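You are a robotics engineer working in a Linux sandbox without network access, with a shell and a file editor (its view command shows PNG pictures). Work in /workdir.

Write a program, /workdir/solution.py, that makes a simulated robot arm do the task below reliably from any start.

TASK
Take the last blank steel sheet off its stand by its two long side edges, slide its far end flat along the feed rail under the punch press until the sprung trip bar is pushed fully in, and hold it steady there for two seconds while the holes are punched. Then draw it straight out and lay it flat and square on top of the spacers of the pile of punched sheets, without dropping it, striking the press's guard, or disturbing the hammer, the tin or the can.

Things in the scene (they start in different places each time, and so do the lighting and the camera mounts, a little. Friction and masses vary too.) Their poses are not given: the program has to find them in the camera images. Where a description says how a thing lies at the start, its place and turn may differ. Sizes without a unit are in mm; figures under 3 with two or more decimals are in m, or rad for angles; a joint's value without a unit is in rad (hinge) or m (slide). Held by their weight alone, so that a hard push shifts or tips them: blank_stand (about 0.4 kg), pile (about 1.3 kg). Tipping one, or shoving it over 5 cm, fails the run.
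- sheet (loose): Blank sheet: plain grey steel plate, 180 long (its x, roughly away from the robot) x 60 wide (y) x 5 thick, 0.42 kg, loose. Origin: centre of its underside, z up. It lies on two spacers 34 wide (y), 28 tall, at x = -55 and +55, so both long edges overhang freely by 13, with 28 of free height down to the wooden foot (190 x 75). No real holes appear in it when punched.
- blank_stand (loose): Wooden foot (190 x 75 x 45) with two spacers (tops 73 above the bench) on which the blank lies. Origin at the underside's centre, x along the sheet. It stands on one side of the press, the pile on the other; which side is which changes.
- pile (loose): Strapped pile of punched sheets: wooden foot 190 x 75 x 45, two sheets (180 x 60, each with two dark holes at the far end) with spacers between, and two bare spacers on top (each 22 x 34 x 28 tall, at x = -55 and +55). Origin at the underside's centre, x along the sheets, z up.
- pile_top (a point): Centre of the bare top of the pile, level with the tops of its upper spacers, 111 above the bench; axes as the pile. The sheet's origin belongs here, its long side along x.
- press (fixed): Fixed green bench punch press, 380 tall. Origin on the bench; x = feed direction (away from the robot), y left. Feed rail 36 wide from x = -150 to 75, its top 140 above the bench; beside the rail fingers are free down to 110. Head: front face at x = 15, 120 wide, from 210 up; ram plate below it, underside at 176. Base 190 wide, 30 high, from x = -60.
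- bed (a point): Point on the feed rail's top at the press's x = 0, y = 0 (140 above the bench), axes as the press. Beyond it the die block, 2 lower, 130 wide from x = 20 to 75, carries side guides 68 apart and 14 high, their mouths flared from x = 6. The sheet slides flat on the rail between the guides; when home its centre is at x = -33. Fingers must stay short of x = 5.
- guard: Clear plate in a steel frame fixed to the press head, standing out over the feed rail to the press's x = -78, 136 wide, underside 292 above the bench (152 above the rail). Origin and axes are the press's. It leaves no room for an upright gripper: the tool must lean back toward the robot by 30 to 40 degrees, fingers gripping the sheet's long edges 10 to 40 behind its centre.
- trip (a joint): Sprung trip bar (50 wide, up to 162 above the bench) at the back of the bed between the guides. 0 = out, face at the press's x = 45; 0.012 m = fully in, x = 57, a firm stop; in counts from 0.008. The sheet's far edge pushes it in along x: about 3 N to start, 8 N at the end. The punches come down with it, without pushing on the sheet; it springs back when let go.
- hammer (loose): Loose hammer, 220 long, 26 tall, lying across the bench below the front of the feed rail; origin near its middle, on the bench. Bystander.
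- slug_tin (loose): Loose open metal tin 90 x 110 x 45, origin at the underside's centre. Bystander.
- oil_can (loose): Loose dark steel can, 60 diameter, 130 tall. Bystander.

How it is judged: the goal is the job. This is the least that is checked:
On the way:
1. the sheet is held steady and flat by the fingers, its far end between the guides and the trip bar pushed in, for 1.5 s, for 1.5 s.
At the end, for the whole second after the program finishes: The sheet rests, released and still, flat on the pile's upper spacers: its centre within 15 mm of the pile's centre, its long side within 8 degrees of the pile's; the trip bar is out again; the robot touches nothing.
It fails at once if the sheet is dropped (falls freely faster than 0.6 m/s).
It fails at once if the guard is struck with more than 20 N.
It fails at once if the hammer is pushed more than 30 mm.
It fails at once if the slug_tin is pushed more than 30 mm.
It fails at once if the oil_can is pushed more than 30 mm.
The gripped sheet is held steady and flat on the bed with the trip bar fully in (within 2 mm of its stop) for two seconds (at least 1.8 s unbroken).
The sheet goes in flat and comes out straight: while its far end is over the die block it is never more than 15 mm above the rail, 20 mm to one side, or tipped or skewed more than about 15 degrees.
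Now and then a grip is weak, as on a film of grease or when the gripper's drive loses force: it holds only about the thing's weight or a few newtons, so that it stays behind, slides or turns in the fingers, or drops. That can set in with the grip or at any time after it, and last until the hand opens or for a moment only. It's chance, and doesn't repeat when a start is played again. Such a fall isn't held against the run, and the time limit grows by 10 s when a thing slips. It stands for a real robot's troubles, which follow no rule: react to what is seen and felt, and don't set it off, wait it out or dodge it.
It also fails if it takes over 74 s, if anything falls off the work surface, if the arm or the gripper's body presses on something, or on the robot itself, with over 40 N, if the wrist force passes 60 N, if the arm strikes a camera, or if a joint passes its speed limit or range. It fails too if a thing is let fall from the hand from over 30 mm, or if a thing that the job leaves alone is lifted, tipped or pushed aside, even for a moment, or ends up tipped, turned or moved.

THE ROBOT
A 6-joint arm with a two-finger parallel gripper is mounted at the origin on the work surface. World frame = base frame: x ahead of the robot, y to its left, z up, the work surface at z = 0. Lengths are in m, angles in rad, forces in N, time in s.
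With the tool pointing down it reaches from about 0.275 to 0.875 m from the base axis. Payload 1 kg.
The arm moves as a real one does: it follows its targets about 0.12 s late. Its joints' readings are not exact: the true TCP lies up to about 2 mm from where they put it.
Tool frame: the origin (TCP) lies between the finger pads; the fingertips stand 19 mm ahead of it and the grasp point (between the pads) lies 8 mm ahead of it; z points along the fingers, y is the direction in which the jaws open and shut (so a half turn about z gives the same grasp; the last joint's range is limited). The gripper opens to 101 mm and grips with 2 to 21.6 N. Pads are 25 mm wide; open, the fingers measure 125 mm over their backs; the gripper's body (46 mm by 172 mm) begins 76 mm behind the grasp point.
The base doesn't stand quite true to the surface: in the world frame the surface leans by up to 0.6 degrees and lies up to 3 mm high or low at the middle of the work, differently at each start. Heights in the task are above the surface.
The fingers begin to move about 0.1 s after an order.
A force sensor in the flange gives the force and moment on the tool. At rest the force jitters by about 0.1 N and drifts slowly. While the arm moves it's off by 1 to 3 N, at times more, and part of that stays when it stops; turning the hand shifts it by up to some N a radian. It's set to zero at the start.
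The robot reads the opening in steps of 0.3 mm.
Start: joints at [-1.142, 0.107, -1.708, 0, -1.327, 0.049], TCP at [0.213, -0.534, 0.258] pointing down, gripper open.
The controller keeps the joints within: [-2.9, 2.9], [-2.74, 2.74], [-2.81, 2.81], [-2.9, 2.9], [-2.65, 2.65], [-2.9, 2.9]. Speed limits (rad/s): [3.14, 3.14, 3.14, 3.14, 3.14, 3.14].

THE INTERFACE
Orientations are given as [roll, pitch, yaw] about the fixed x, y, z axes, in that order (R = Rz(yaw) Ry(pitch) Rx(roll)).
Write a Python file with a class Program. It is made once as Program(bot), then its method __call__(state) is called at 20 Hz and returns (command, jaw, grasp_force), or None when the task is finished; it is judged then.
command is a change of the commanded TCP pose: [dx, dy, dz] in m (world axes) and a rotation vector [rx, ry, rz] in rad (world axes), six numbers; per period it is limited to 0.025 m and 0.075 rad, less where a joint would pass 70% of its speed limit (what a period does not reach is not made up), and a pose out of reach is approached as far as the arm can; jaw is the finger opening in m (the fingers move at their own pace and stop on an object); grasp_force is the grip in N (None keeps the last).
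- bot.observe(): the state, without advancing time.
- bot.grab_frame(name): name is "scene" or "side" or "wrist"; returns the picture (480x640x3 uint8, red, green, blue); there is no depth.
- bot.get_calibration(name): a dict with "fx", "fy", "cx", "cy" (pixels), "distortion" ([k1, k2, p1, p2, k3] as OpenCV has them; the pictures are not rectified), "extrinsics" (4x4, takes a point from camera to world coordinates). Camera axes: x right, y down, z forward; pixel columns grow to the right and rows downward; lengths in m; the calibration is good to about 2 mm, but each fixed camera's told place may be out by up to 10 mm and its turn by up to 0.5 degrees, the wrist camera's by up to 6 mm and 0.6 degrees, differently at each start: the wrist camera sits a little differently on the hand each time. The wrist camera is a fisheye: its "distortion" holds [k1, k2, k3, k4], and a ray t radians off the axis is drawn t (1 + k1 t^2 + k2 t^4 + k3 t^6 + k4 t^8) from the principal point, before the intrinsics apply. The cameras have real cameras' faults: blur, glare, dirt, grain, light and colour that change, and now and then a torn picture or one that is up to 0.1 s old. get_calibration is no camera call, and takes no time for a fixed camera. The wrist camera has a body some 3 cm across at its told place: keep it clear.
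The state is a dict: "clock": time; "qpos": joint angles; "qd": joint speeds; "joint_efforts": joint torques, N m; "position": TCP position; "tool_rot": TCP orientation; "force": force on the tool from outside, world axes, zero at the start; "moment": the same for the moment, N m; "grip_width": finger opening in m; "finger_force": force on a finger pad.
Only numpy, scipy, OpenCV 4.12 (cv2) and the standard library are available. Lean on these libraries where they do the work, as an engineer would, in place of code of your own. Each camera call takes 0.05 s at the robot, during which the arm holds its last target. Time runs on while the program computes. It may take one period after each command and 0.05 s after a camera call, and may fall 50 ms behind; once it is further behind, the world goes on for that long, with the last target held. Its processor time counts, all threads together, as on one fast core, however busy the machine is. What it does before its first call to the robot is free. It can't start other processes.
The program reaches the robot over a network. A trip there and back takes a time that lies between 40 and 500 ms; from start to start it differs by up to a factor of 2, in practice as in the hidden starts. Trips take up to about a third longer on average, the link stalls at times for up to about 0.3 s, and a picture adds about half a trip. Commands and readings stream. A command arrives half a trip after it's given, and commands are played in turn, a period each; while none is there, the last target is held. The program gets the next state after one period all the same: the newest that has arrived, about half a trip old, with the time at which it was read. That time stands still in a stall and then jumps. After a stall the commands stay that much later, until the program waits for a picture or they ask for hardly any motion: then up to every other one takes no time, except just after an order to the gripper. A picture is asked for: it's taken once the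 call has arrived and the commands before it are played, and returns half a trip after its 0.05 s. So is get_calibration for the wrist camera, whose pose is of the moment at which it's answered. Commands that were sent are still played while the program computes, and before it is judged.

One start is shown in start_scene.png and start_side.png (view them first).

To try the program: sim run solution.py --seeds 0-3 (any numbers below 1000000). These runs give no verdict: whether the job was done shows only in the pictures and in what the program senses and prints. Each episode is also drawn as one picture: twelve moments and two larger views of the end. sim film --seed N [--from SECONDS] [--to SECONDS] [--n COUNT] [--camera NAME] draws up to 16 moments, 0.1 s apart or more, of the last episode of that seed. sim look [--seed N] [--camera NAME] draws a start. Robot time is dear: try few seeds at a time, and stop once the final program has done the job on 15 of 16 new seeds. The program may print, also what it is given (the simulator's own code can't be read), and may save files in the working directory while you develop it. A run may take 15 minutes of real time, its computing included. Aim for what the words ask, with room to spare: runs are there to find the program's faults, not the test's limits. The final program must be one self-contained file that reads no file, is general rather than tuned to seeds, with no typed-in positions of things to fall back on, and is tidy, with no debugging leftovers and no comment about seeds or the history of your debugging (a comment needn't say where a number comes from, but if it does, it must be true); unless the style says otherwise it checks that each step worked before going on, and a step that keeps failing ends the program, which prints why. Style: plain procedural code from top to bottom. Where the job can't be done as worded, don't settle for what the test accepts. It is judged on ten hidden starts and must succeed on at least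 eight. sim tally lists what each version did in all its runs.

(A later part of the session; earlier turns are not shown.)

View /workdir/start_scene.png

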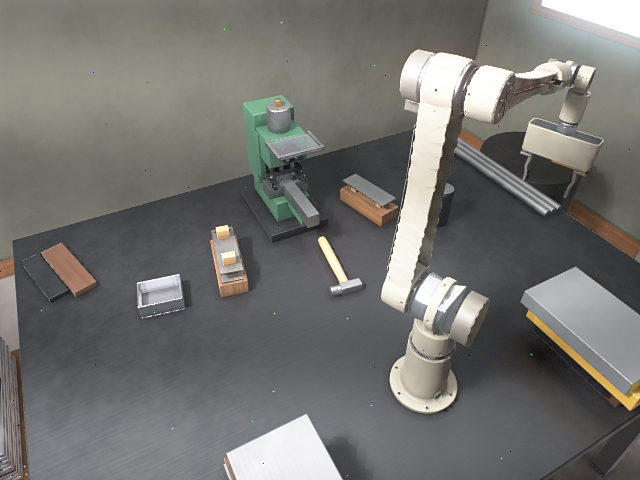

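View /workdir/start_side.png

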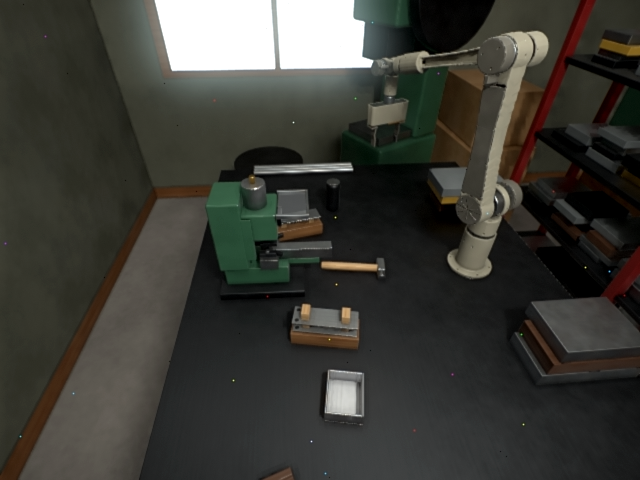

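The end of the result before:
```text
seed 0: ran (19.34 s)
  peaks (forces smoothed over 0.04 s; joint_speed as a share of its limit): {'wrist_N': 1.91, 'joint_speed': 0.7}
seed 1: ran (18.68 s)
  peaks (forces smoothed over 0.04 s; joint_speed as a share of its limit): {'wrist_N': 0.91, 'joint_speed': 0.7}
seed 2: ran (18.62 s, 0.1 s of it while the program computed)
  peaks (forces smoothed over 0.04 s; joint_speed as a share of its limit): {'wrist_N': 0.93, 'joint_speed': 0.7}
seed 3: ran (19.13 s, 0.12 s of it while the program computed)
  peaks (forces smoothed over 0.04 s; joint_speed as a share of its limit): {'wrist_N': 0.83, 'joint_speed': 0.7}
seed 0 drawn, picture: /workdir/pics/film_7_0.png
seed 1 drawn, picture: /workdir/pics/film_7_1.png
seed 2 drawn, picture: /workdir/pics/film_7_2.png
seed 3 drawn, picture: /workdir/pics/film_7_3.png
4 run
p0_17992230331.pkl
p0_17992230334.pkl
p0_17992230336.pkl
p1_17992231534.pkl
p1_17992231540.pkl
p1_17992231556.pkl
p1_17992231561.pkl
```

```bash
cd /workdir; cat > t1.py <<'E'
import pickle,glob,cv2,numpy as np
from scipy.spatial.transform import Rotation as Ro
np.set_printoptions(precision=4,suppress=True,linewidth=200)
for n,f in enumerate(sorted(glob.glob('data/p1_*'))):
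    D=pickle.load(open(f,'rb'))
    W=[v['im'] for v in D['views'] if v['cam']=='wrist'][1:]
    cv2.imwrite(f'm{n}.png',np.vstack([np.hstack(W[i:i+3]) for i in (0,3,6)])[...,::-1])
    if n==0:
        for st,p,r in D['log'][::4]:
            print('%.2f'%st['clock'],p,(st['position']-p)*1e3,np.degrees((Ro.from_euler('xyz',st['tool_rot'])*Ro.from_rotvec(r).inv()).as_rotvec()),st['qpos'],st['force'],st['grip_width'])
E
python3 t1.py
```

View /workdir/m0.png

View /workdir/m2.png

```text
0.00 [ 0.213 -0.534  0.258] [-1.648   5.6424 -7.9942] [ 0.7723  0.1937 -0.0384] [-1.142   0.1065 -1.7219  0.0026 -1.3268  0.049 ] [0. 0. 0.] 0.100734
0.62 [ 0.2164 -0.5267  0.258 ] [-5.0264 -1.4372 -8.049 ] [ 1.0337  0.6054 -1.4897] [-1.1418  0.1058 -1.7227  0.0026 -1.3265  0.0472] [-0.1509  0.1577 -0.6077] 0.100734
0.82 [ 0.2258 -0.5066  0.2582] [ -9.0017 -16.1595  -2.72  ] [ 0.8668  1.0553 -3.7873] [-1.1312  0.0824 -1.7372  0.0068 -1.3159  0.0216] [ 0.1235 -0.2139  0.8519] 0.100734
1.02 [ 0.2398 -0.4767  0.2584] [-12.2546 -25.3969  -0.9104] [ 1.0393  1.4645 -5.5866] [-1.1045  0.0297 -1.7877  0.021  -1.2941 -0.0365] [ 0.4065 -0.3593  0.5727] 0.100734
1.22 [ 0.2572 -0.4396  0.2586] [-15.0992 -31.3462  -0.336 ] [ 1.2434  1.7992 -6.8959] [-1.0647 -0.0441 -1.859   0.0427 -1.2663 -0.119 ] [-0.762  -0.6028  0.0449] 0.100734
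1.42 [ 0.2765 -0.3984  0.2589] [-16.9065 -34.8631   0.219 ] [ 1.3439  1.9893 -7.6794] [-1.0126 -0.1303 -1.938   0.0704 -1.2379 -0.2169] [ 0.9338 -0.51   -2.1113] 0.100734
1.62 [ 0.2965 -0.3556  0.2591] [-17.645  -35.9292   0.6362] [ 1.3537  2.0396 -7.9323] [-0.9499 -0.2203 -2.0159  0.1019 -1.2123 -0.3204] [ 0.6691  0.8248 -0.7565] 0.100734
1.82 [ 0.3158 -0.3144  0.2594] [-17.2786 -34.569    0.9112] [ 1.2752  1.95   -7.6527] [-0.879  -0.3059 -2.0858  0.134  -1.1906 -0.4206] [ 0.5785  1.9327 -0.7036] 0.100734
2.02 [ 0.3332 -0.2773  0.2596] [-15.773  -30.7835   1.0692] [ 1.1119  1.7219 -6.8394] [-0.8042 -0.3802 -2.1436  0.1636 -1.1721 -0.51  ] [-1.262   2.1163  0.0221] 0.100734
2.22 [ 0.3472 -0.2474  0.2598] [-13.1001 -24.5424   1.1483] [ 0.8664  1.3591 -5.4919] [-0.7319 -0.4384 -2.1873  0.1881 -1.1558 -0.5839] [-0.342   2.2387 -0.3167] 0.100734
2.42 [ 0.3566 -0.2273  0.26  ] [ -8.9863 -15.9822   1.1747] [ 0.5323  0.8436 -3.6203] [-0.6706 -0.4777 -2.2166  0.2063 -1.1414 -0.6391] [-1.4432  2.3687  0.302 ] 0.100734
2.62 [ 0.36 -0.22  0.26] [-3.1624 -5.5599  0.1373] [ 0.1871  0.2976 -1.2723] [-0.6301 -0.495  -2.2317  0.2173 -1.1299 -0.6731] [-0.5067  2.068   0.3055] 0.100734
2.82 [ 0.36 -0.22  0.26] [-0.1557 -0.274  -0.4378] [-0.0039  0.0295 -0.0528] [-0.6174 -0.4985 -2.2356  0.2205 -1.1258 -0.6837] [-0.4312  1.4651  0.2115] 0.100734
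3.02 [ 0.36 -0.22  0.26] [ 0.0032 -0.2216 -0.3908] [-0.0155  0.0007 -0.0203] [-0.6172 -0.4985 -2.2357  0.2208 -1.1254 -0.6843] [-0.576   1.6781 -0.2572] 0.100734
3.22 [ 0.36 -0.22  0.26] [ 0.0823 -0.1857 -0.3664] [-0.0138 -0.0105 -0.0177] [-0.6171 -0.4985 -2.2356  0.2209 -1.1253 -0.6843] [-0.651   1.4984  0.3268] 0.100734
3.61 [ 0.361  -0.2179  0.2558] [-0.1346 -1.9742  3.4683] [-0.022   1.8303  0.0384] [-0.6172 -0.4993 -2.2372  0.2242 -1.1213 -0.6869] [-0.3983  1.3376  0.8594] 0.100734
3.81 [ 0.3635 -0.213   0.2459] [-1.7604 -3.777   7.6738] [0.0308 4.2422 0.0958] [-0.6304 -0.5248 -2.2697  0.2624 -1.0846 -0.7185] [-1.0849  2.6011  0.8561] 0.100734
4.01 [ 0.3665 -0.207   0.2341] [-2.4734 -4.669   9.6035] [0.0067 5.1321 0.1037] [-0.6586 -0.5717 -2.3304  0.3439 -1.0154 -0.7885] [0.28   2.1906 0.2755] 0.100734
4.21 [ 0.369  -0.2021  0.2242] [-2.4947 -3.6272  7.6384] [0.0004 4.3346 0.1225] [-0.6945 -0.6206 -2.4001  0.4542 -0.9427 -0.888 ] [-1.1917  2.3762  0.8656] 0.100734
4.41 [ 0.37 -0.2   0.22] [-1.6743 -1.1061  2.1096] [-0.0108  1.8729  0.0915] [-0.7263 -0.6541 -2.4546  0.5559 -0.8918 -0.9835] [-1.3111  1.8159  0.6314] 0.100734
4.61 [ 0.37 -0.2   0.22] [-0.5498  0.1824 -0.9242] [-0.0279  0.1658  0.0299] [-0.7386 -0.6641 -2.4731  0.597  -0.8744 -1.0221] [-1.0232  1.5094  0.8893] 0.100734
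4.81 [ 0.37 -0.2   0.22] [-0.0403  0.169  -0.5711] [-0.0279  0.017   0.0334] [-0.7391 -0.664  -2.4731  0.6001 -0.8733 -1.0245] [-0.9206  2.2476 -0.0183] 0.100734
5.01 [ 0.37 -0.2   0.22] [ 0.0323  0.1469 -0.6645] [-0.0063  0.0133  0.0203] [-0.7392 -0.6636 -2.473   0.6005 -0.8731 -1.0246] [-0.7792  1.6396  0.2427] 0.100734
5.40 [ 0.3658 -0.1875  0.2252] [  3.8797 -11.8703  -5.8314] [ 0.0272  0.0571 -1.9588] [-0.7395 -0.6642 -2.473   0.6006 -0.8755 -1.0256] [-0.963   1.849   0.2963] 0.100734
5.60 [ 0.3559 -0.1578  0.2376] [  8.7629 -26.4309 -10.9928] [-0.004   0.0128 -4.3535] [-0.7323 -0.707  -2.4813  0.6014 -0.924  -1.04  ] [-0.9563  2.3169  0.5126] 0.100734
5.80 [ 0.3441 -0.1222  0.2524] [ 10.5317 -31.3273 -12.4391] [-0.0671 -0.0621 -5.1803] [-0.712  -0.789  -2.496   0.6025 -1.0164 -1.0625] [-0.6117  1.5225  0.1038] 0.100734
6.00 [ 0.3342 -0.0925  0.2648] [  8.9128 -26.1548  -9.7502] [-0.1311 -0.1448 -4.3236] [-0.68   -0.8757 -2.5066  0.6036 -1.1167 -1.0795] [-1.2801  1.5668  0.117 ] 0.100734
6.20 [ 0.33 -0.08  0.27] [  3.8566 -10.837   -2.9799] [-0.1826 -0.2165 -1.7672] [-0.6464 -0.9386 -2.5106  0.6047 -1.1908 -1.0864] [-0.7353  2.5116  0.2051] 0.100734
6.40 [ 0.33 -0.08  0.27] [ 0.436  -0.804   0.1366] [-0.1085 -0.1081 -0.1055] [-0.6322 -0.9575 -2.5118  0.6051 -1.2157 -1.0873] [-1.7227  1.5383  0.4148] 0.100734
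6.60 [ 0.33 -0.08  0.27] [ 0.1365 -0.291  -0.3829] [-0.0354 -0.0262 -0.0384] [-0.6319 -0.9573 -2.5124  0.6053 -1.2171 -1.0873] [-1.8186  1.4366  0.2988] 0.100734
6.80 [ 0.33 -0.08  0.27] [ 0.1308 -0.1513 -0.5473] [-0.0063 -0.0012 -0.0206] [-0.6317 -0.9569 -2.5124  0.6054 -1.2173 -1.0873] [-1.1802  1.7103  0.2395] 0.100734
7.19 [ 0.3331 -0.0675  0.2648] [ -2.3974 -12.1167   4.2469] [0.0274 0.031  1.7181] [-0.6249 -0.9598 -2.5145  0.6011 -1.2115 -1.075 ] [-0.9823  1.0002  0.8479] 0.100734
7.39 [ 0.3406 -0.0378  0.2524] [ -6.1874 -25.9409   9.6636] [0.0808 0.1807 3.8598] [-0.514  -1.0241 -2.5547  0.534  -1.1478 -0.9136] [-1.9636  1.3833  0.4582] 0.100734
7.59 [ 0.3494 -0.0022  0.2376] [ -8.7186 -31.1669  11.6634] [0.1685 0.3881 5.0528] [-0.2702 -1.122  -2.6226  0.3536 -1.0371 -0.5657] [-0.9361  1.8763  1.6299] 0.100734
7.79 [0.3569 0.0275 0.2252] [ -9.0856 -29.7357  10.2202] [0.2483 0.5798 4.975 ] [ 0.0153 -1.1702 -2.6813  0.0892 -0.9472 -0.1323] [-1.6374  2.1435  0.5114] 0.100734
7.99 [0.36 0.04 0.22] [ -5.7677 -14.3494   3.9826] [0.3238 0.5696 2.8544] [ 0.2466 -1.1493 -2.7137 -0.1531 -0.9034  0.2516] [-1.6964  2.7416  0.6364] 0.100734
8.19 [0.36 0.04 0.22] [-3.1675 -4.2462 -0.2556] [0.2848 0.5066 1.2043] [ 0.3238 -1.125  -2.7205 -0.241  -0.893   0.3925] [-0.6543  1.9148  0.1471] 0.100734
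8.39 [0.36 0.04 0.22] [-2.1041 -5.4016  0.6426] [0.1301 0.2763 0.9097] [ 0.3249 -1.1237 -2.7204 -0.2504 -0.8904  0.4017] [-0.8249  1.8879  0.1094] 0.100734
8.59 [0.36 0.04 0.22] [-1.7774 -5.9125  0.8595] [0.047  0.2167 0.8709] [ 0.3242 -1.1232 -2.7203 -0.2524 -0.8895  0.402 ] [-0.7686  1.63   -0.0382] 0.100734
8.98 [0.3569 0.0525 0.2252] [  1.358  -18.4806  -3.8991] [0.0057 0.1847 2.5797] [ 0.3305 -1.1226 -2.7203 -0.2631 -0.892   0.4182] [-0.743   1.1233  0.3907] 0.100734
9.18 [0.3494 0.0822 0.2376] [  4.8198 -33.2221 -10.558 ] [0.0776 0.2878 4.9151] [ 0.449  -1.1093 -2.7129 -0.3778 -0.9395  0.6167] [-0.0844  1.3263 -0.5837] 0.100734
9.38 [0.3406 0.1178 0.2524] [  6.1082 -36.5949 -12.5589] [0.2422 0.3302 6.0299] [ 0.6622 -1.0354 -2.675  -0.5464 -1.0407  0.9538] [-1.1768  1.2255  0.8123] 0.100734
9.58 [0.3331 0.1475 0.2648] [  5.0534 -29.9855 -10.2441] [0.3368 0.3131 5.4259] [ 0.854  -0.9043 -2.6046 -0.6568 -1.1542  1.2588] [ 0.1205  1.2779 -0.2117] 0.100734
9.78 [0.33 0.16 0.27] [  1.5552 -13.748   -3.9412] [0.3354 0.2707 3.0138] [ 0.9693 -0.7862 -2.5344 -0.6984 -1.2373  1.4513] [-1.1198  1.4956  0.3471] 0.100734
9.98 [0.33 0.16 0.27] [-1.0333 -4.6194  0.237 ] [0.1872 0.2374 1.2019] [ 1.0038 -0.7436 -2.5073 -0.7074 -1.2692  1.513 ] [-0.7901  1.513   0.502 ] 0.100734
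10.18 [0.33 0.16 0.27] [-1.3659 -5.6983  0.628 ] [0.0885 0.1919 0.9213] [ 1.0047 -0.7438 -2.5072 -0.709  -1.274   1.5168] [-0.7644  1.1457  0.2956] 0.100734
10.38 [0.33 0.16 0.27] [-1.3859 -5.9948  1.0711] [0.0712 0.1541 0.884 ] [ 1.0047 -0.7446 -2.507  -0.7096 -1.2752  1.517 ] [-0.5737  2.0839  0.4574] 0.100734
10.78 [0.333  0.1689 0.2663] [ -4.2392 -14.3239   5.1238] [ 0.09    0.1059 -0.5125] [ 1.0057 -0.7444 -2.5066 -0.7102 -1.2746  1.5169] [-0.5006  1.4077  0.4245] 0.100734
10.97 [0.3404 0.1911 0.257 ] [ -7.8035 -25.1313   9.8287] [ 0.1011  0.0975 -2.31  ] [ 1.0104 -0.7201 -2.5032 -0.7136 -1.2402  1.5094] [-0.4689  1.5374  1.2666] 0.100734
11.18 [0.35  0.22  0.245] [ -9.6926 -30.8438  11.7638] [ 0.0107  0.1366 -3.254 ] [ 1.0176 -0.667  -2.4951 -0.7219 -1.1688  1.4926] [-1.0483  1.6557  0.6135] 0.100734
11.38 [0.3596 0.2489 0.233 ] [ -9.6714 -30.8142  11.3914] [-0.0678  0.1614 -3.2443] [ 1.0218 -0.5989 -2.4818 -0.7341 -1.0778  1.4686] [-0.9456  0.3822  0.3484] 0.100734
11.57 [0.367  0.2711 0.2237] [ -7.8462 -24.8275   8.5225] [-0.1448  0.1858 -2.2419] [ 1.0222 -0.5305 -2.4657 -0.7479 -0.9881  1.4425] [-0.2519  1.5123  0.2229] 0.100734
11.78 [0.37 0.28 0.22] [ -4.2012 -12.8875   3.2374] [-0.1892  0.2153 -0.2551] [ 1.0207 -0.4791 -2.4517 -0.7588 -0.9221  1.4216] [-0.6715  2.198   0.7345] 0.100734
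11.97 [0.37 0.28 0.22] [-1.7248 -6.1509  0.97  ] [-0.1044  0.1773  0.8673] [ 1.0189 -0.4636 -2.4466 -0.7624 -0.8997  1.414 ] [-0.543   1.7418  0.8173] 0.100734
12.18 [0.37 0.28 0.22] [-1.4867 -5.9486  1.145 ] [-0.0525  0.1559  0.9043] [ 1.0183 -0.4638 -2.4465 -0.7625 -0.8984  1.4135] [-0.7916  1.8693  0.3892] 0.100734
12.38 [0.37 0.28 0.22] [-1.4012 -5.9261  1.3956] [-0.0187  0.1365  0.9021] [ 1.0181 -0.4643 -2.4465 -0.7625 -0.8982  1.4135] [-0.7657  1.8476  0.3205] 0.100734
12.76 [0.3707 0.2807 0.2222] [-2.4813 -6.7683 -1.081 ] [ 0.0041 -2.1577  0.9438] [ 1.0163 -0.4642 -2.4447 -0.7546 -0.8987  1.4058] [-1.0615  1.5054  0.5655] 0.100734
12.96 [0.3726 0.2826 0.2278] [-3.4336 -7.9841 -3.6545] [ 0.0253 -5.2384  0.9096] [ 0.9894 -0.4502 -2.4047 -0.6634 -0.915   1.3154] [-0.3206  1.6088  0.2571] 0.100734
13.16 [0.375 0.285 0.235] [-3.777  -8.9366 -5.2022] [ 0.0443 -7.1369  0.8263] [ 0.9346 -0.412  -2.3244 -0.501  -0.9602  1.1557] [-0.4852  1.6642  0.0276] 0.100734
13.36 [0.3774 0.2874 0.2422] [-3.2656 -8.8452 -4.8666] [ 0.1359 -7.2187  0.7705] [ 0.8627 -0.3477 -2.2183 -0.3203 -1.0409  0.9803] [-0.4581  1.8724 -0.1672] 0.100734
13.56 [0.3793 0.2893 0.2478] [-2.1998 -8.2036 -3.6332] [ 0.2289 -5.5459  0.7384] [ 0.7947 -0.2728 -2.1152 -0.1747 -1.1385  0.8426] [-0.2849  1.9024  0.0102] 0.100734
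13.76 [0.38 0.29 0.25] [-0.6419 -7.0809 -1.157 ] [ 0.3011 -2.1575  0.7175] [ 0.748  -0.2123 -2.0406 -0.0853 -1.2182  0.7614] [-0.006   1.4441 -0.4469] 0.100734
13.96 [0.38 0.29 0.25] [-0.909  -6.2853  0.5466] [0.3988 0.0239 0.7288] [ 0.7331 -0.1921 -2.0159 -0.0549 -1.2483  0.7363] [ 0.0252  2.3209 -0.1347] 0.100734
14.16 [0.38 0.29 0.25] [-1.646  -6.1309  0.6797] [0.4357 0.1851 0.7622] [ 0.7329 -0.1922 -2.0154 -0.0523 -1.2504  0.7348] [ 0.0162  1.815  -0.169 ] 0.100734
14.36 [0.38 0.29 0.25] [-1.5597 -5.9087  1.1516] [0.4899 0.1547 0.7596] [ 0.733  -0.1927 -2.015  -0.052  -1.2504  0.7348] [-0.2164  1.8056 -0.0091] 0.100734
15.01 [0.38 0.29 0.25] [-1.4464 -5.9032  1.3944] [0.5171 0.1423 0.741 ] [ 0.7327 -0.1929 -2.0147 -0.0517 -1.2504  0.7347] [-0.0196  2.0686 -0.3018] 0.097474
15.21 [0.38 0.29 0.25] [-1.4425 -5.9075  1.3953] [0.5172 0.1423 0.74  ] [ 0.7327 -0.1929 -2.0147 -0.0517 -1.2504  0.7348] [ 0.0872  2.0518 -0.2585] 0.071068
15.41 [0.38 0.29 0.25] [-1.4404 -5.9076  1.3964] [0.5173 0.1421 0.7399] [ 0.7327 -0.1929 -2.0147 -0.0517 -1.2504  0.7348] [-0.1348  1.918  -0.195 ] 0.06031
15.61 [0.38 0.29 0.25] [-1.4419 -5.9059  1.3973] [0.5174 0.1422 0.7401] [ 0.7327 -0.1929 -2.0147 -0.0517 -1.2504  0.7348] [-0.2825  2.1029 -0.1251] 0.059984
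15.81 [0.38 0.29 0.25] [-1.4404 -5.906   1.3984] [0.5174 0.1419 0.74  ] [ 0.7327 -0.1929 -2.0147 -0.0517 -1.2504  0.7348] [ 0.1088  1.9469 -0.6371] 0.059984
16.20 [0.38 0.29 0.25] [-1.4403 -5.9053  1.3988] [0.5176 0.1421 0.7402] [ 0.7327 -0.1929 -2.0147 -0.0517 -1.2504  0.7347] [-0.3311  2.2419 -0.0945] 0.057050000000000003
16.40 [0.38 0.29 0.25] [-1.4399 -5.9068  1.3971] [0.5174 0.1421 0.7396] [ 0.7327 -0.1929 -2.0147 -0.0517 -1.2504  0.7348] [ 0.0112  2.1568 -0.3812] 0.030318
16.60 [0.38 0.29 0.25] [-1.441  -5.9077  1.396 ] [0.5173 0.1421 0.7399] [ 0.7327 -0.1929 -2.0147 -0.0517 -1.2504  0.7348] [-0.1947  1.9763 -0.1993] 0.020212
16.80 [0.38 0.29 0.25] [-1.441  -5.9069  1.3967] [0.5174 0.1422 0.7398] [ 0.7327 -0.1929 -2.0147 -0.0517 -1.2504  0.7348] [-0.112   1.9799 -0.0108] 0.019886
17.00 [0.38 0.29 0.25] [-1.4413 -5.9061  1.3986] [0.5175 0.142  0.74  ] [ 0.7327 -0.1929 -2.0147 -0.0517 -1.2504  0.7348] [-0.1086  1.744  -0.2845] 0.019886
```

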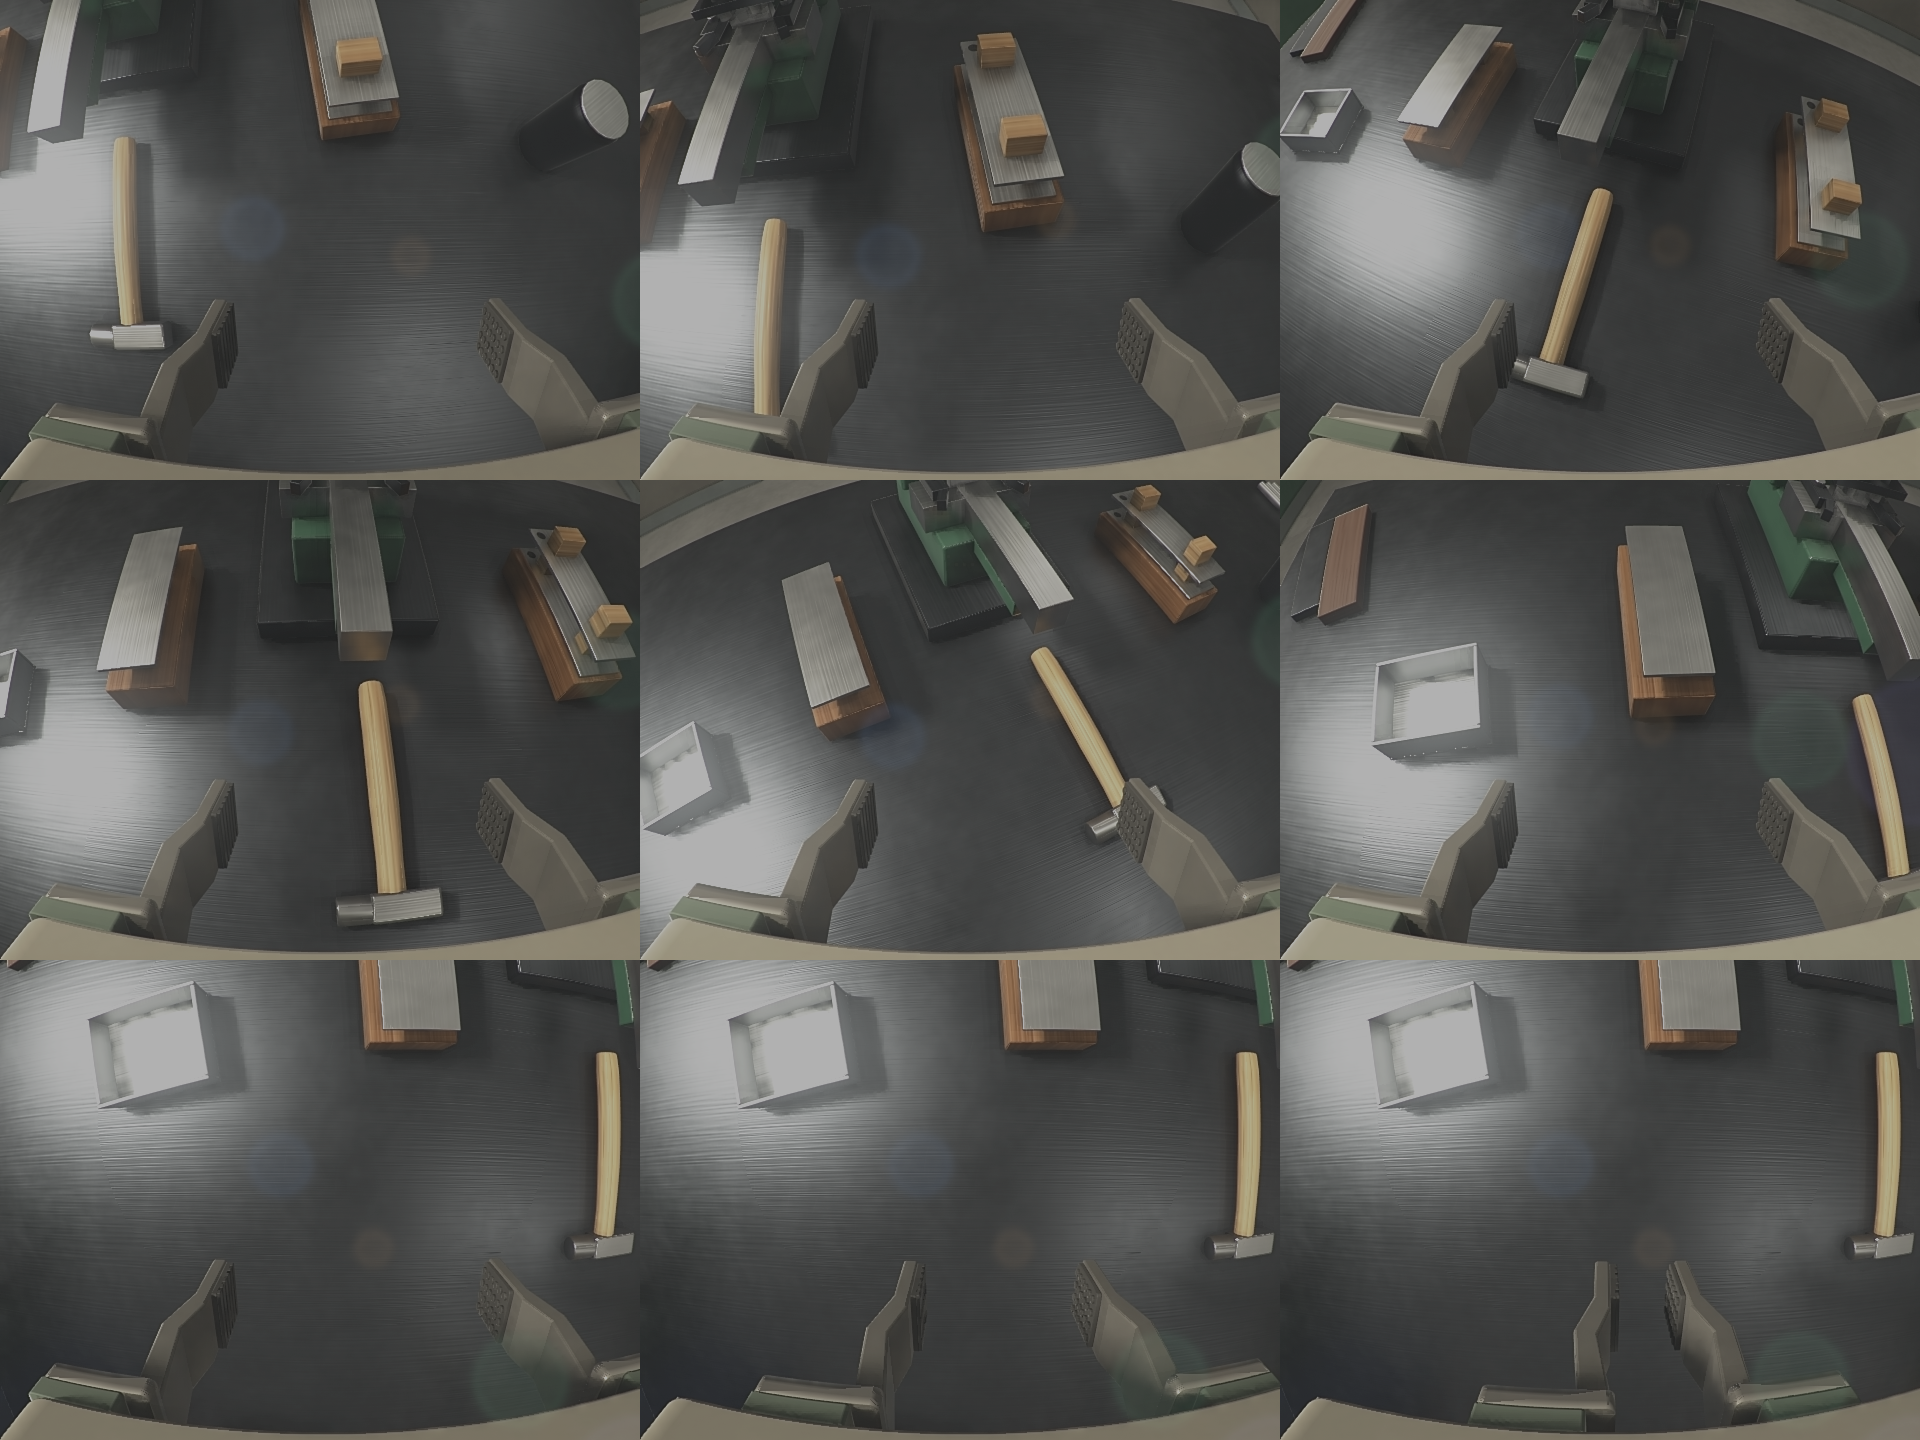

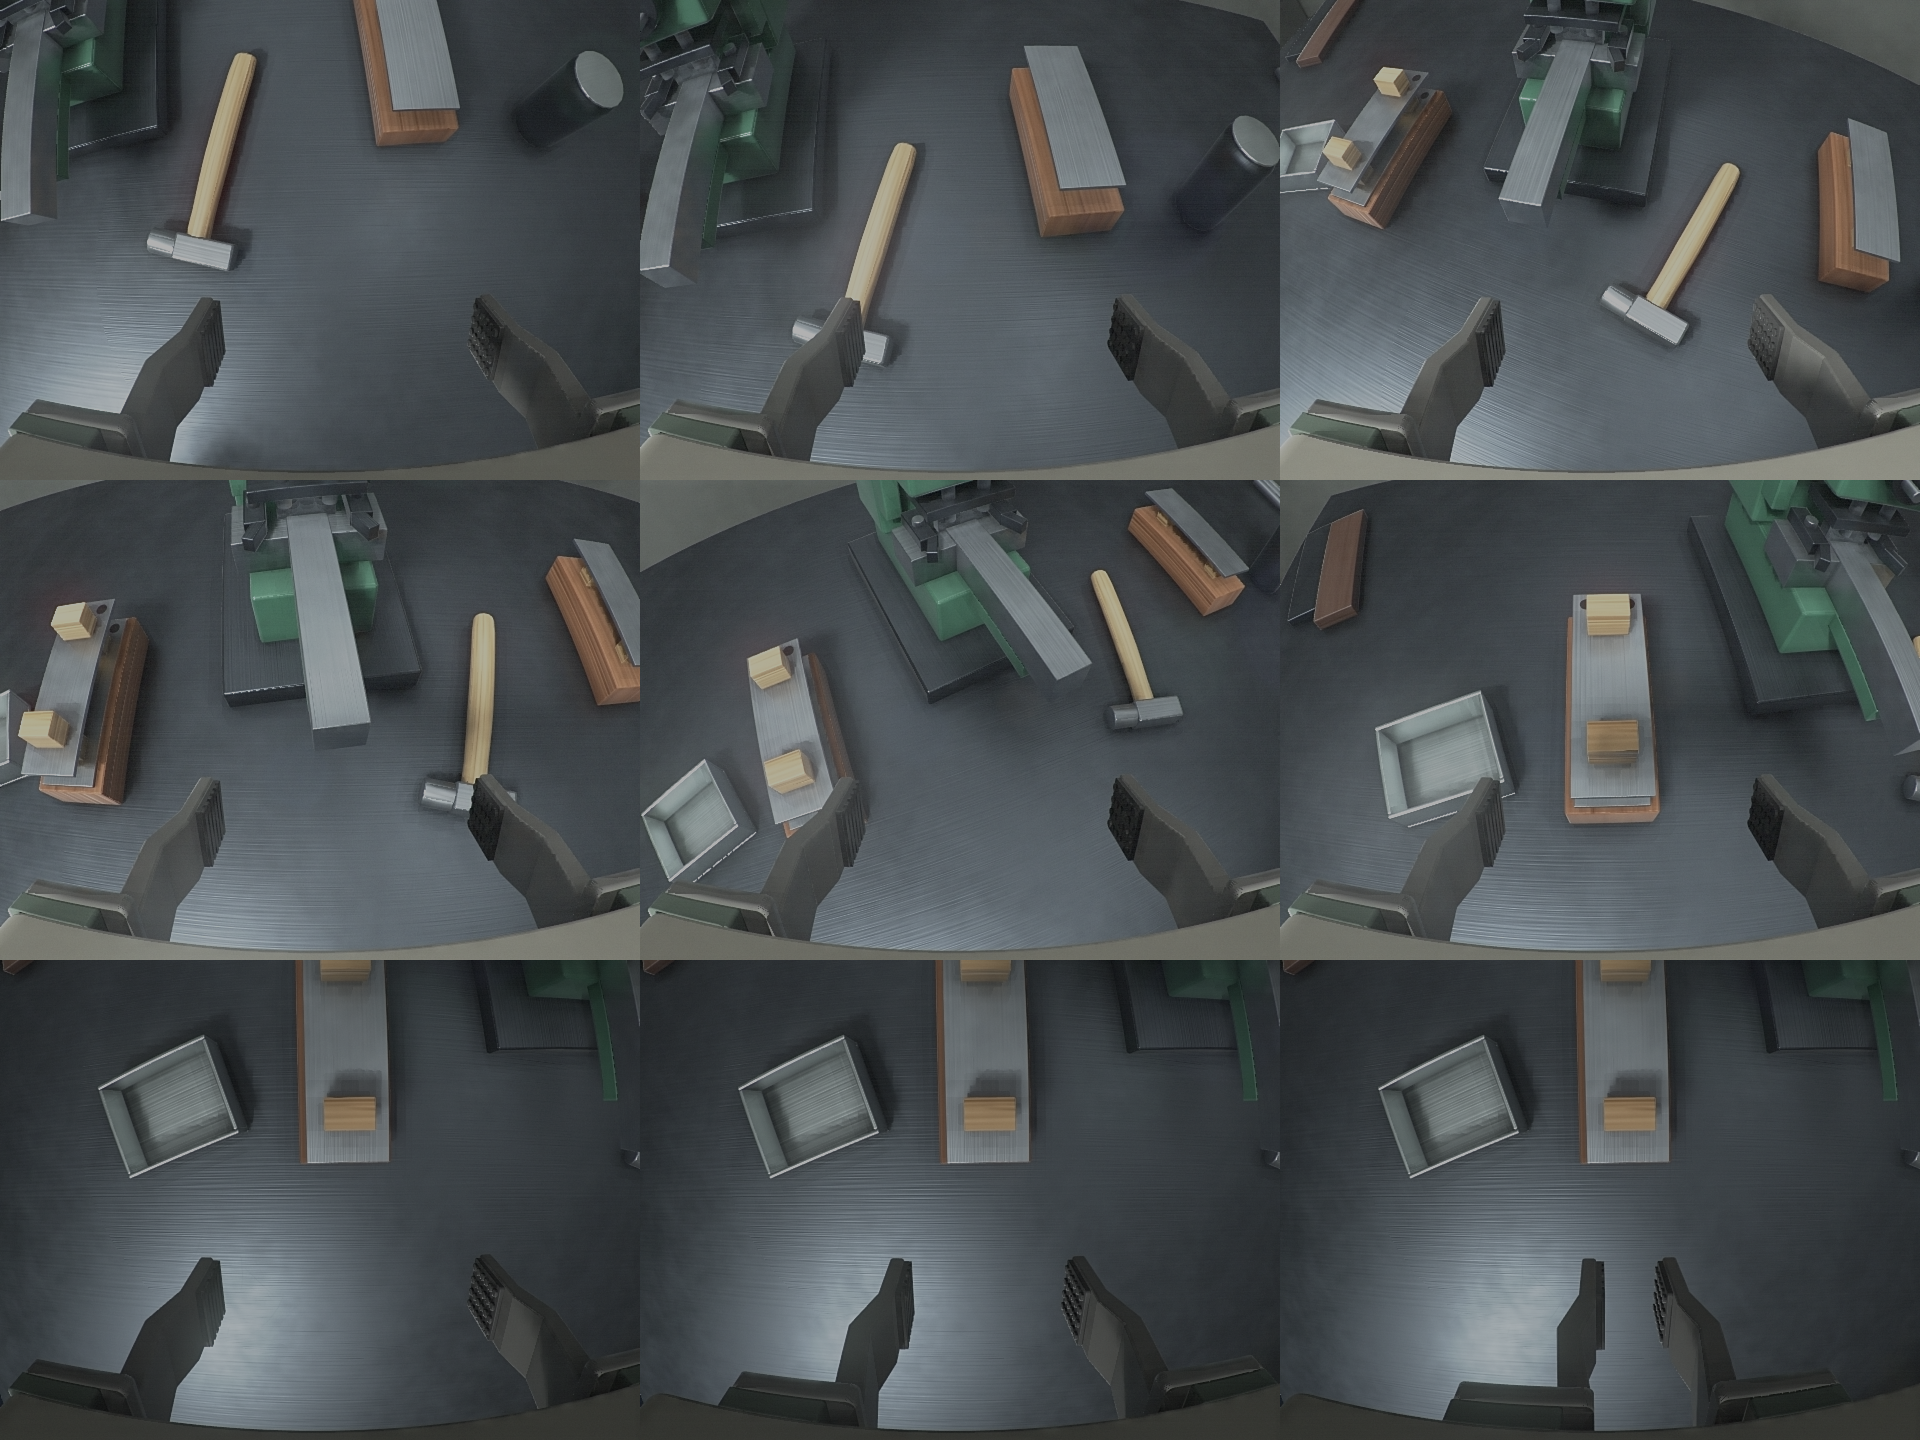

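```bash
cd /workdir; cat > t2.py <<'E'
import pickle,glob,cv2,numpy as np
from scipy.spatial.transform import Rotation as Ro
from scipy.optimize import least_squares
np.set_printoptions(precision=4,suppress=True,linewidth=200)
rows=[];Q=[];P=[];RR=[]
for n,f in enumerate(sorted(glob.glob('data/p1_*'))):
    D=pickle.load(open(f,'rb'))
    W=[v['im'] for v in D['views'] if v['cam']=='wrist']
    m=np.mean(W[:8],0)[280:480]
    m=np.clip((m-m.min())/(np.percentile(m,99)-m.min()),0,1)**.7*255
    rows.append(cv2.resize(m.astype('u1'),None,fx=3,fy=3,interpolation=cv2.INTER_CUBIC))
    for st,p,r in D['log'][::5]: Q.append(st['qpos']);P.append(st['position']);RR.append(Ro.from_euler('xyz',st['tool_rot']).as_matrix())
    if n==0:
        for st,p,r in D['log'][::6]: print('%.2f'%st['clock'],st['force'],st['moment'])
cv2.imwrite('m.png',np.vstack(rows[:3])[...,::-1])
Q=np.array(Q);P=np.array(P);RR=np.array(RR)
def fk(a,q):
    R=Ro.from_euler('z',q[:,0]);p=R.apply([a[0],0,a[1]])
    R=R*Ro.from_euler('y',-q[:,1]*s2);p=p+R.apply([a[2],0,a[3]])
    R=R*Ro.from_euler('y',-q[:,2]);p=p+R.apply([a[4],a[7],a[5]])
    R=R*Ro.from_euler('z',q[:,3]*s4)*Ro.from_euler('y',-q[:,4]);p=p+R.apply([0,0,a[6]])
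    return p,R
for s2 in (1,-1):
  for s4 in (1,-1):
    r=least_squares(lambda a:(fk(a,Q)[0]-P).ravel(),[0,.2,0,.4,0,.4,.2,0]);print(s2,s4,r.x,np.abs(r.fun).max(),np.abs(fk(r.x,Q)[1].as_matrix()[:,:,2]-RR[:,:,2]).max())
E
python3 t2.py
```

View /workdir/m.png

```text
0.00 [0. 0. 0.] [-0.0001  0.0011  0.0009]
0.72 [-0.0052 -0.342  -0.2699] [-0.0198  0.0144 -0.0015]
1.02 [ 0.4065 -0.3593  0.5727] [ 0.0126  0.0311 -0.0011]
1.32 [-0.729  -0.9566 -0.3434] [0.0419 0.0664 0.0015]
1.62 [ 0.6691  0.8248 -0.7565] [ 0.0575  0.1035 -0.0102]
1.92 [-1.0148  0.7469  1.251 ] [0.0503 0.15   0.0012]
2.22 [-0.342   2.2387 -0.3167] [ 0.0274  0.1938 -0.0099]
2.52 [-0.5799  1.6957  0.2967] [ 0.0242  0.2179 -0.0003]
2.82 [-0.4312  1.4651  0.2115] [ 0.0064  0.2347 -0.0077]
3.12 [-0.4454  1.6558  0.3824] [-0.0003  0.2279 -0.0131]
3.61 [-0.3983  1.3376  0.8594] [-0.0132  0.2137 -0.0147]
3.91 [-0.6818  2.1601  1.2477] [-0.0102  0.2839 -0.022 ]
4.21 [-1.1917  2.3762  0.8656] [-0.0077  0.387  -0.0287]
4.51 [-1.6327  2.3082  0.6565] [-0.0034  0.4575 -0.024 ]
4.81 [-0.9206  2.2476 -0.0183] [ 0.01    0.4445 -0.0085]
5.30 [-0.9267  1.9999  0.4316] [-0.0015  0.4406 -0.0309]
5.60 [-0.9563  2.3169  0.5126] [-0.0266  0.4399 -0.0351]
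5.90 [-0.8371  1.0217  0.5537] [-0.0819  0.4242 -0.0249]
6.20 [-0.7353  2.5116  0.2051] [-0.1106  0.407   0.0045]
6.50 [-1.6638  1.4968 -0.0796] [-0.1497  0.4129 -0.025 ]
6.80 [-1.1802  1.7103  0.2395] [-0.155   0.4074 -0.0247]
7.29 [-1.6875  0.7311  1.2873] [-0.1725  0.4019 -0.0507]
7.59 [-0.9361  1.8763  1.6299] [-0.0647  0.4279  0.015 ]
7.89 [-1.5696  0.9948  0.6265] [-0.0223  0.4221  0.0004]
8.19 [-0.6543  1.9148  0.1471] [ 0.0046  0.4418 -0.0177]
8.49 [-0.5697  1.6743  0.3461] [ 0.004   0.4216 -0.0106]
8.98 [-0.743   1.1233  0.3907] [-0.0311  0.4311 -0.0552]
9.28 [-0.4532  0.6999  0.1584] [ 0.0254  0.4352 -0.0298]
9.58 [ 0.1205  1.2779 -0.2117] [ 0.1055  0.4176 -0.0111]
9.88 [-0.5359  2.261   0.0735] [0.1781 0.397  0.0052]
10.18 [-0.7644  1.1457  0.2956] [ 0.149   0.4114 -0.0228]
10.68 [-0.1225  1.5604  0.1195] [ 0.1541  0.406  -0.0161]
10.97 [-0.4689  1.5374  1.2666] [ 0.1063  0.4222 -0.0299]
11.28 [-1.0385  2.3753  1.418 ] [ 0.0815  0.4239 -0.0306]
11.57 [-0.2519  1.5123  0.2229] [ 0.0389  0.4319 -0.0145]
11.88 [-0.5215  1.9031  0.616 ] [ 0.0254  0.4282 -0.0188]
12.18 [-0.7916  1.8693  0.3892] [-0.0049  0.4439 -0.0187]
12.66 [-0.9337  1.6384  0.6049] [-0.0028  0.4407 -0.0178]
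12.96 [-0.3206  1.6088  0.2571] [-0.0014  0.3977 -0.018 ]
13.26 [-0.6971  3.1973  0.5228] [-0.0076  0.2848 -0.0145]
13.56 [-0.2849  1.9024  0.0102] [ 0.0094  0.1274 -0.0073]
13.86 [ 0.1986  1.3318 -0.5522] [ 0.0057  0.0441 -0.0151]
14.16 [ 0.0162  1.815  -0.169 ] [-0.0044  0.0521 -0.0085]
14.91 [-0.2002  1.9568 -0.1747] [ 0.0068  0.0483 -0.0012]
15.21 [ 0.0872  2.0518 -0.2585] [-0.0046  0.0533 -0.0062]
15.51 [-0.2787  2.2225 -0.1688] [-0.0095  0.0495 -0.0006]
15.81 [ 0.1088  1.9469 -0.6371] [-0.0025  0.044  -0.0108]
16.30 [-0.1522  1.9666 -0.0822] [-0.0029  0.0535  0.0012]
16.60 [-0.1947  1.9763 -0.1993] [ 0.005   0.0519 -0.0123]
16.90 [-0.0851  1.9851 -0.2414] [-0.0037  0.0484 -0.0096]
1 1 [ 0.246   0.3434  0.2944  0.2753  0.0771  0.002   0.2635 -0.0248] 0.06298665598162773 1.6134068296104835
1 -1 [ 0.4522  0.5336  0.1683 -0.5125  0.0582 -0.0899 -0.2552 -0.0251] 0.07944183460227158 1.6325526630603209
-1 1 [ 0.0974  0.2435  0.0184  0.3851 -0.0047  0.4214  0.277  -0.0243] 0.03164139974278837 6.661338147750939e-16
-1 -1 [ 0.3958 -0.0115  0.0803  0.0608  0.0302  0.0542 -0.2427 -0.0255] 0.11019143172606857 1.0529838320470228
```

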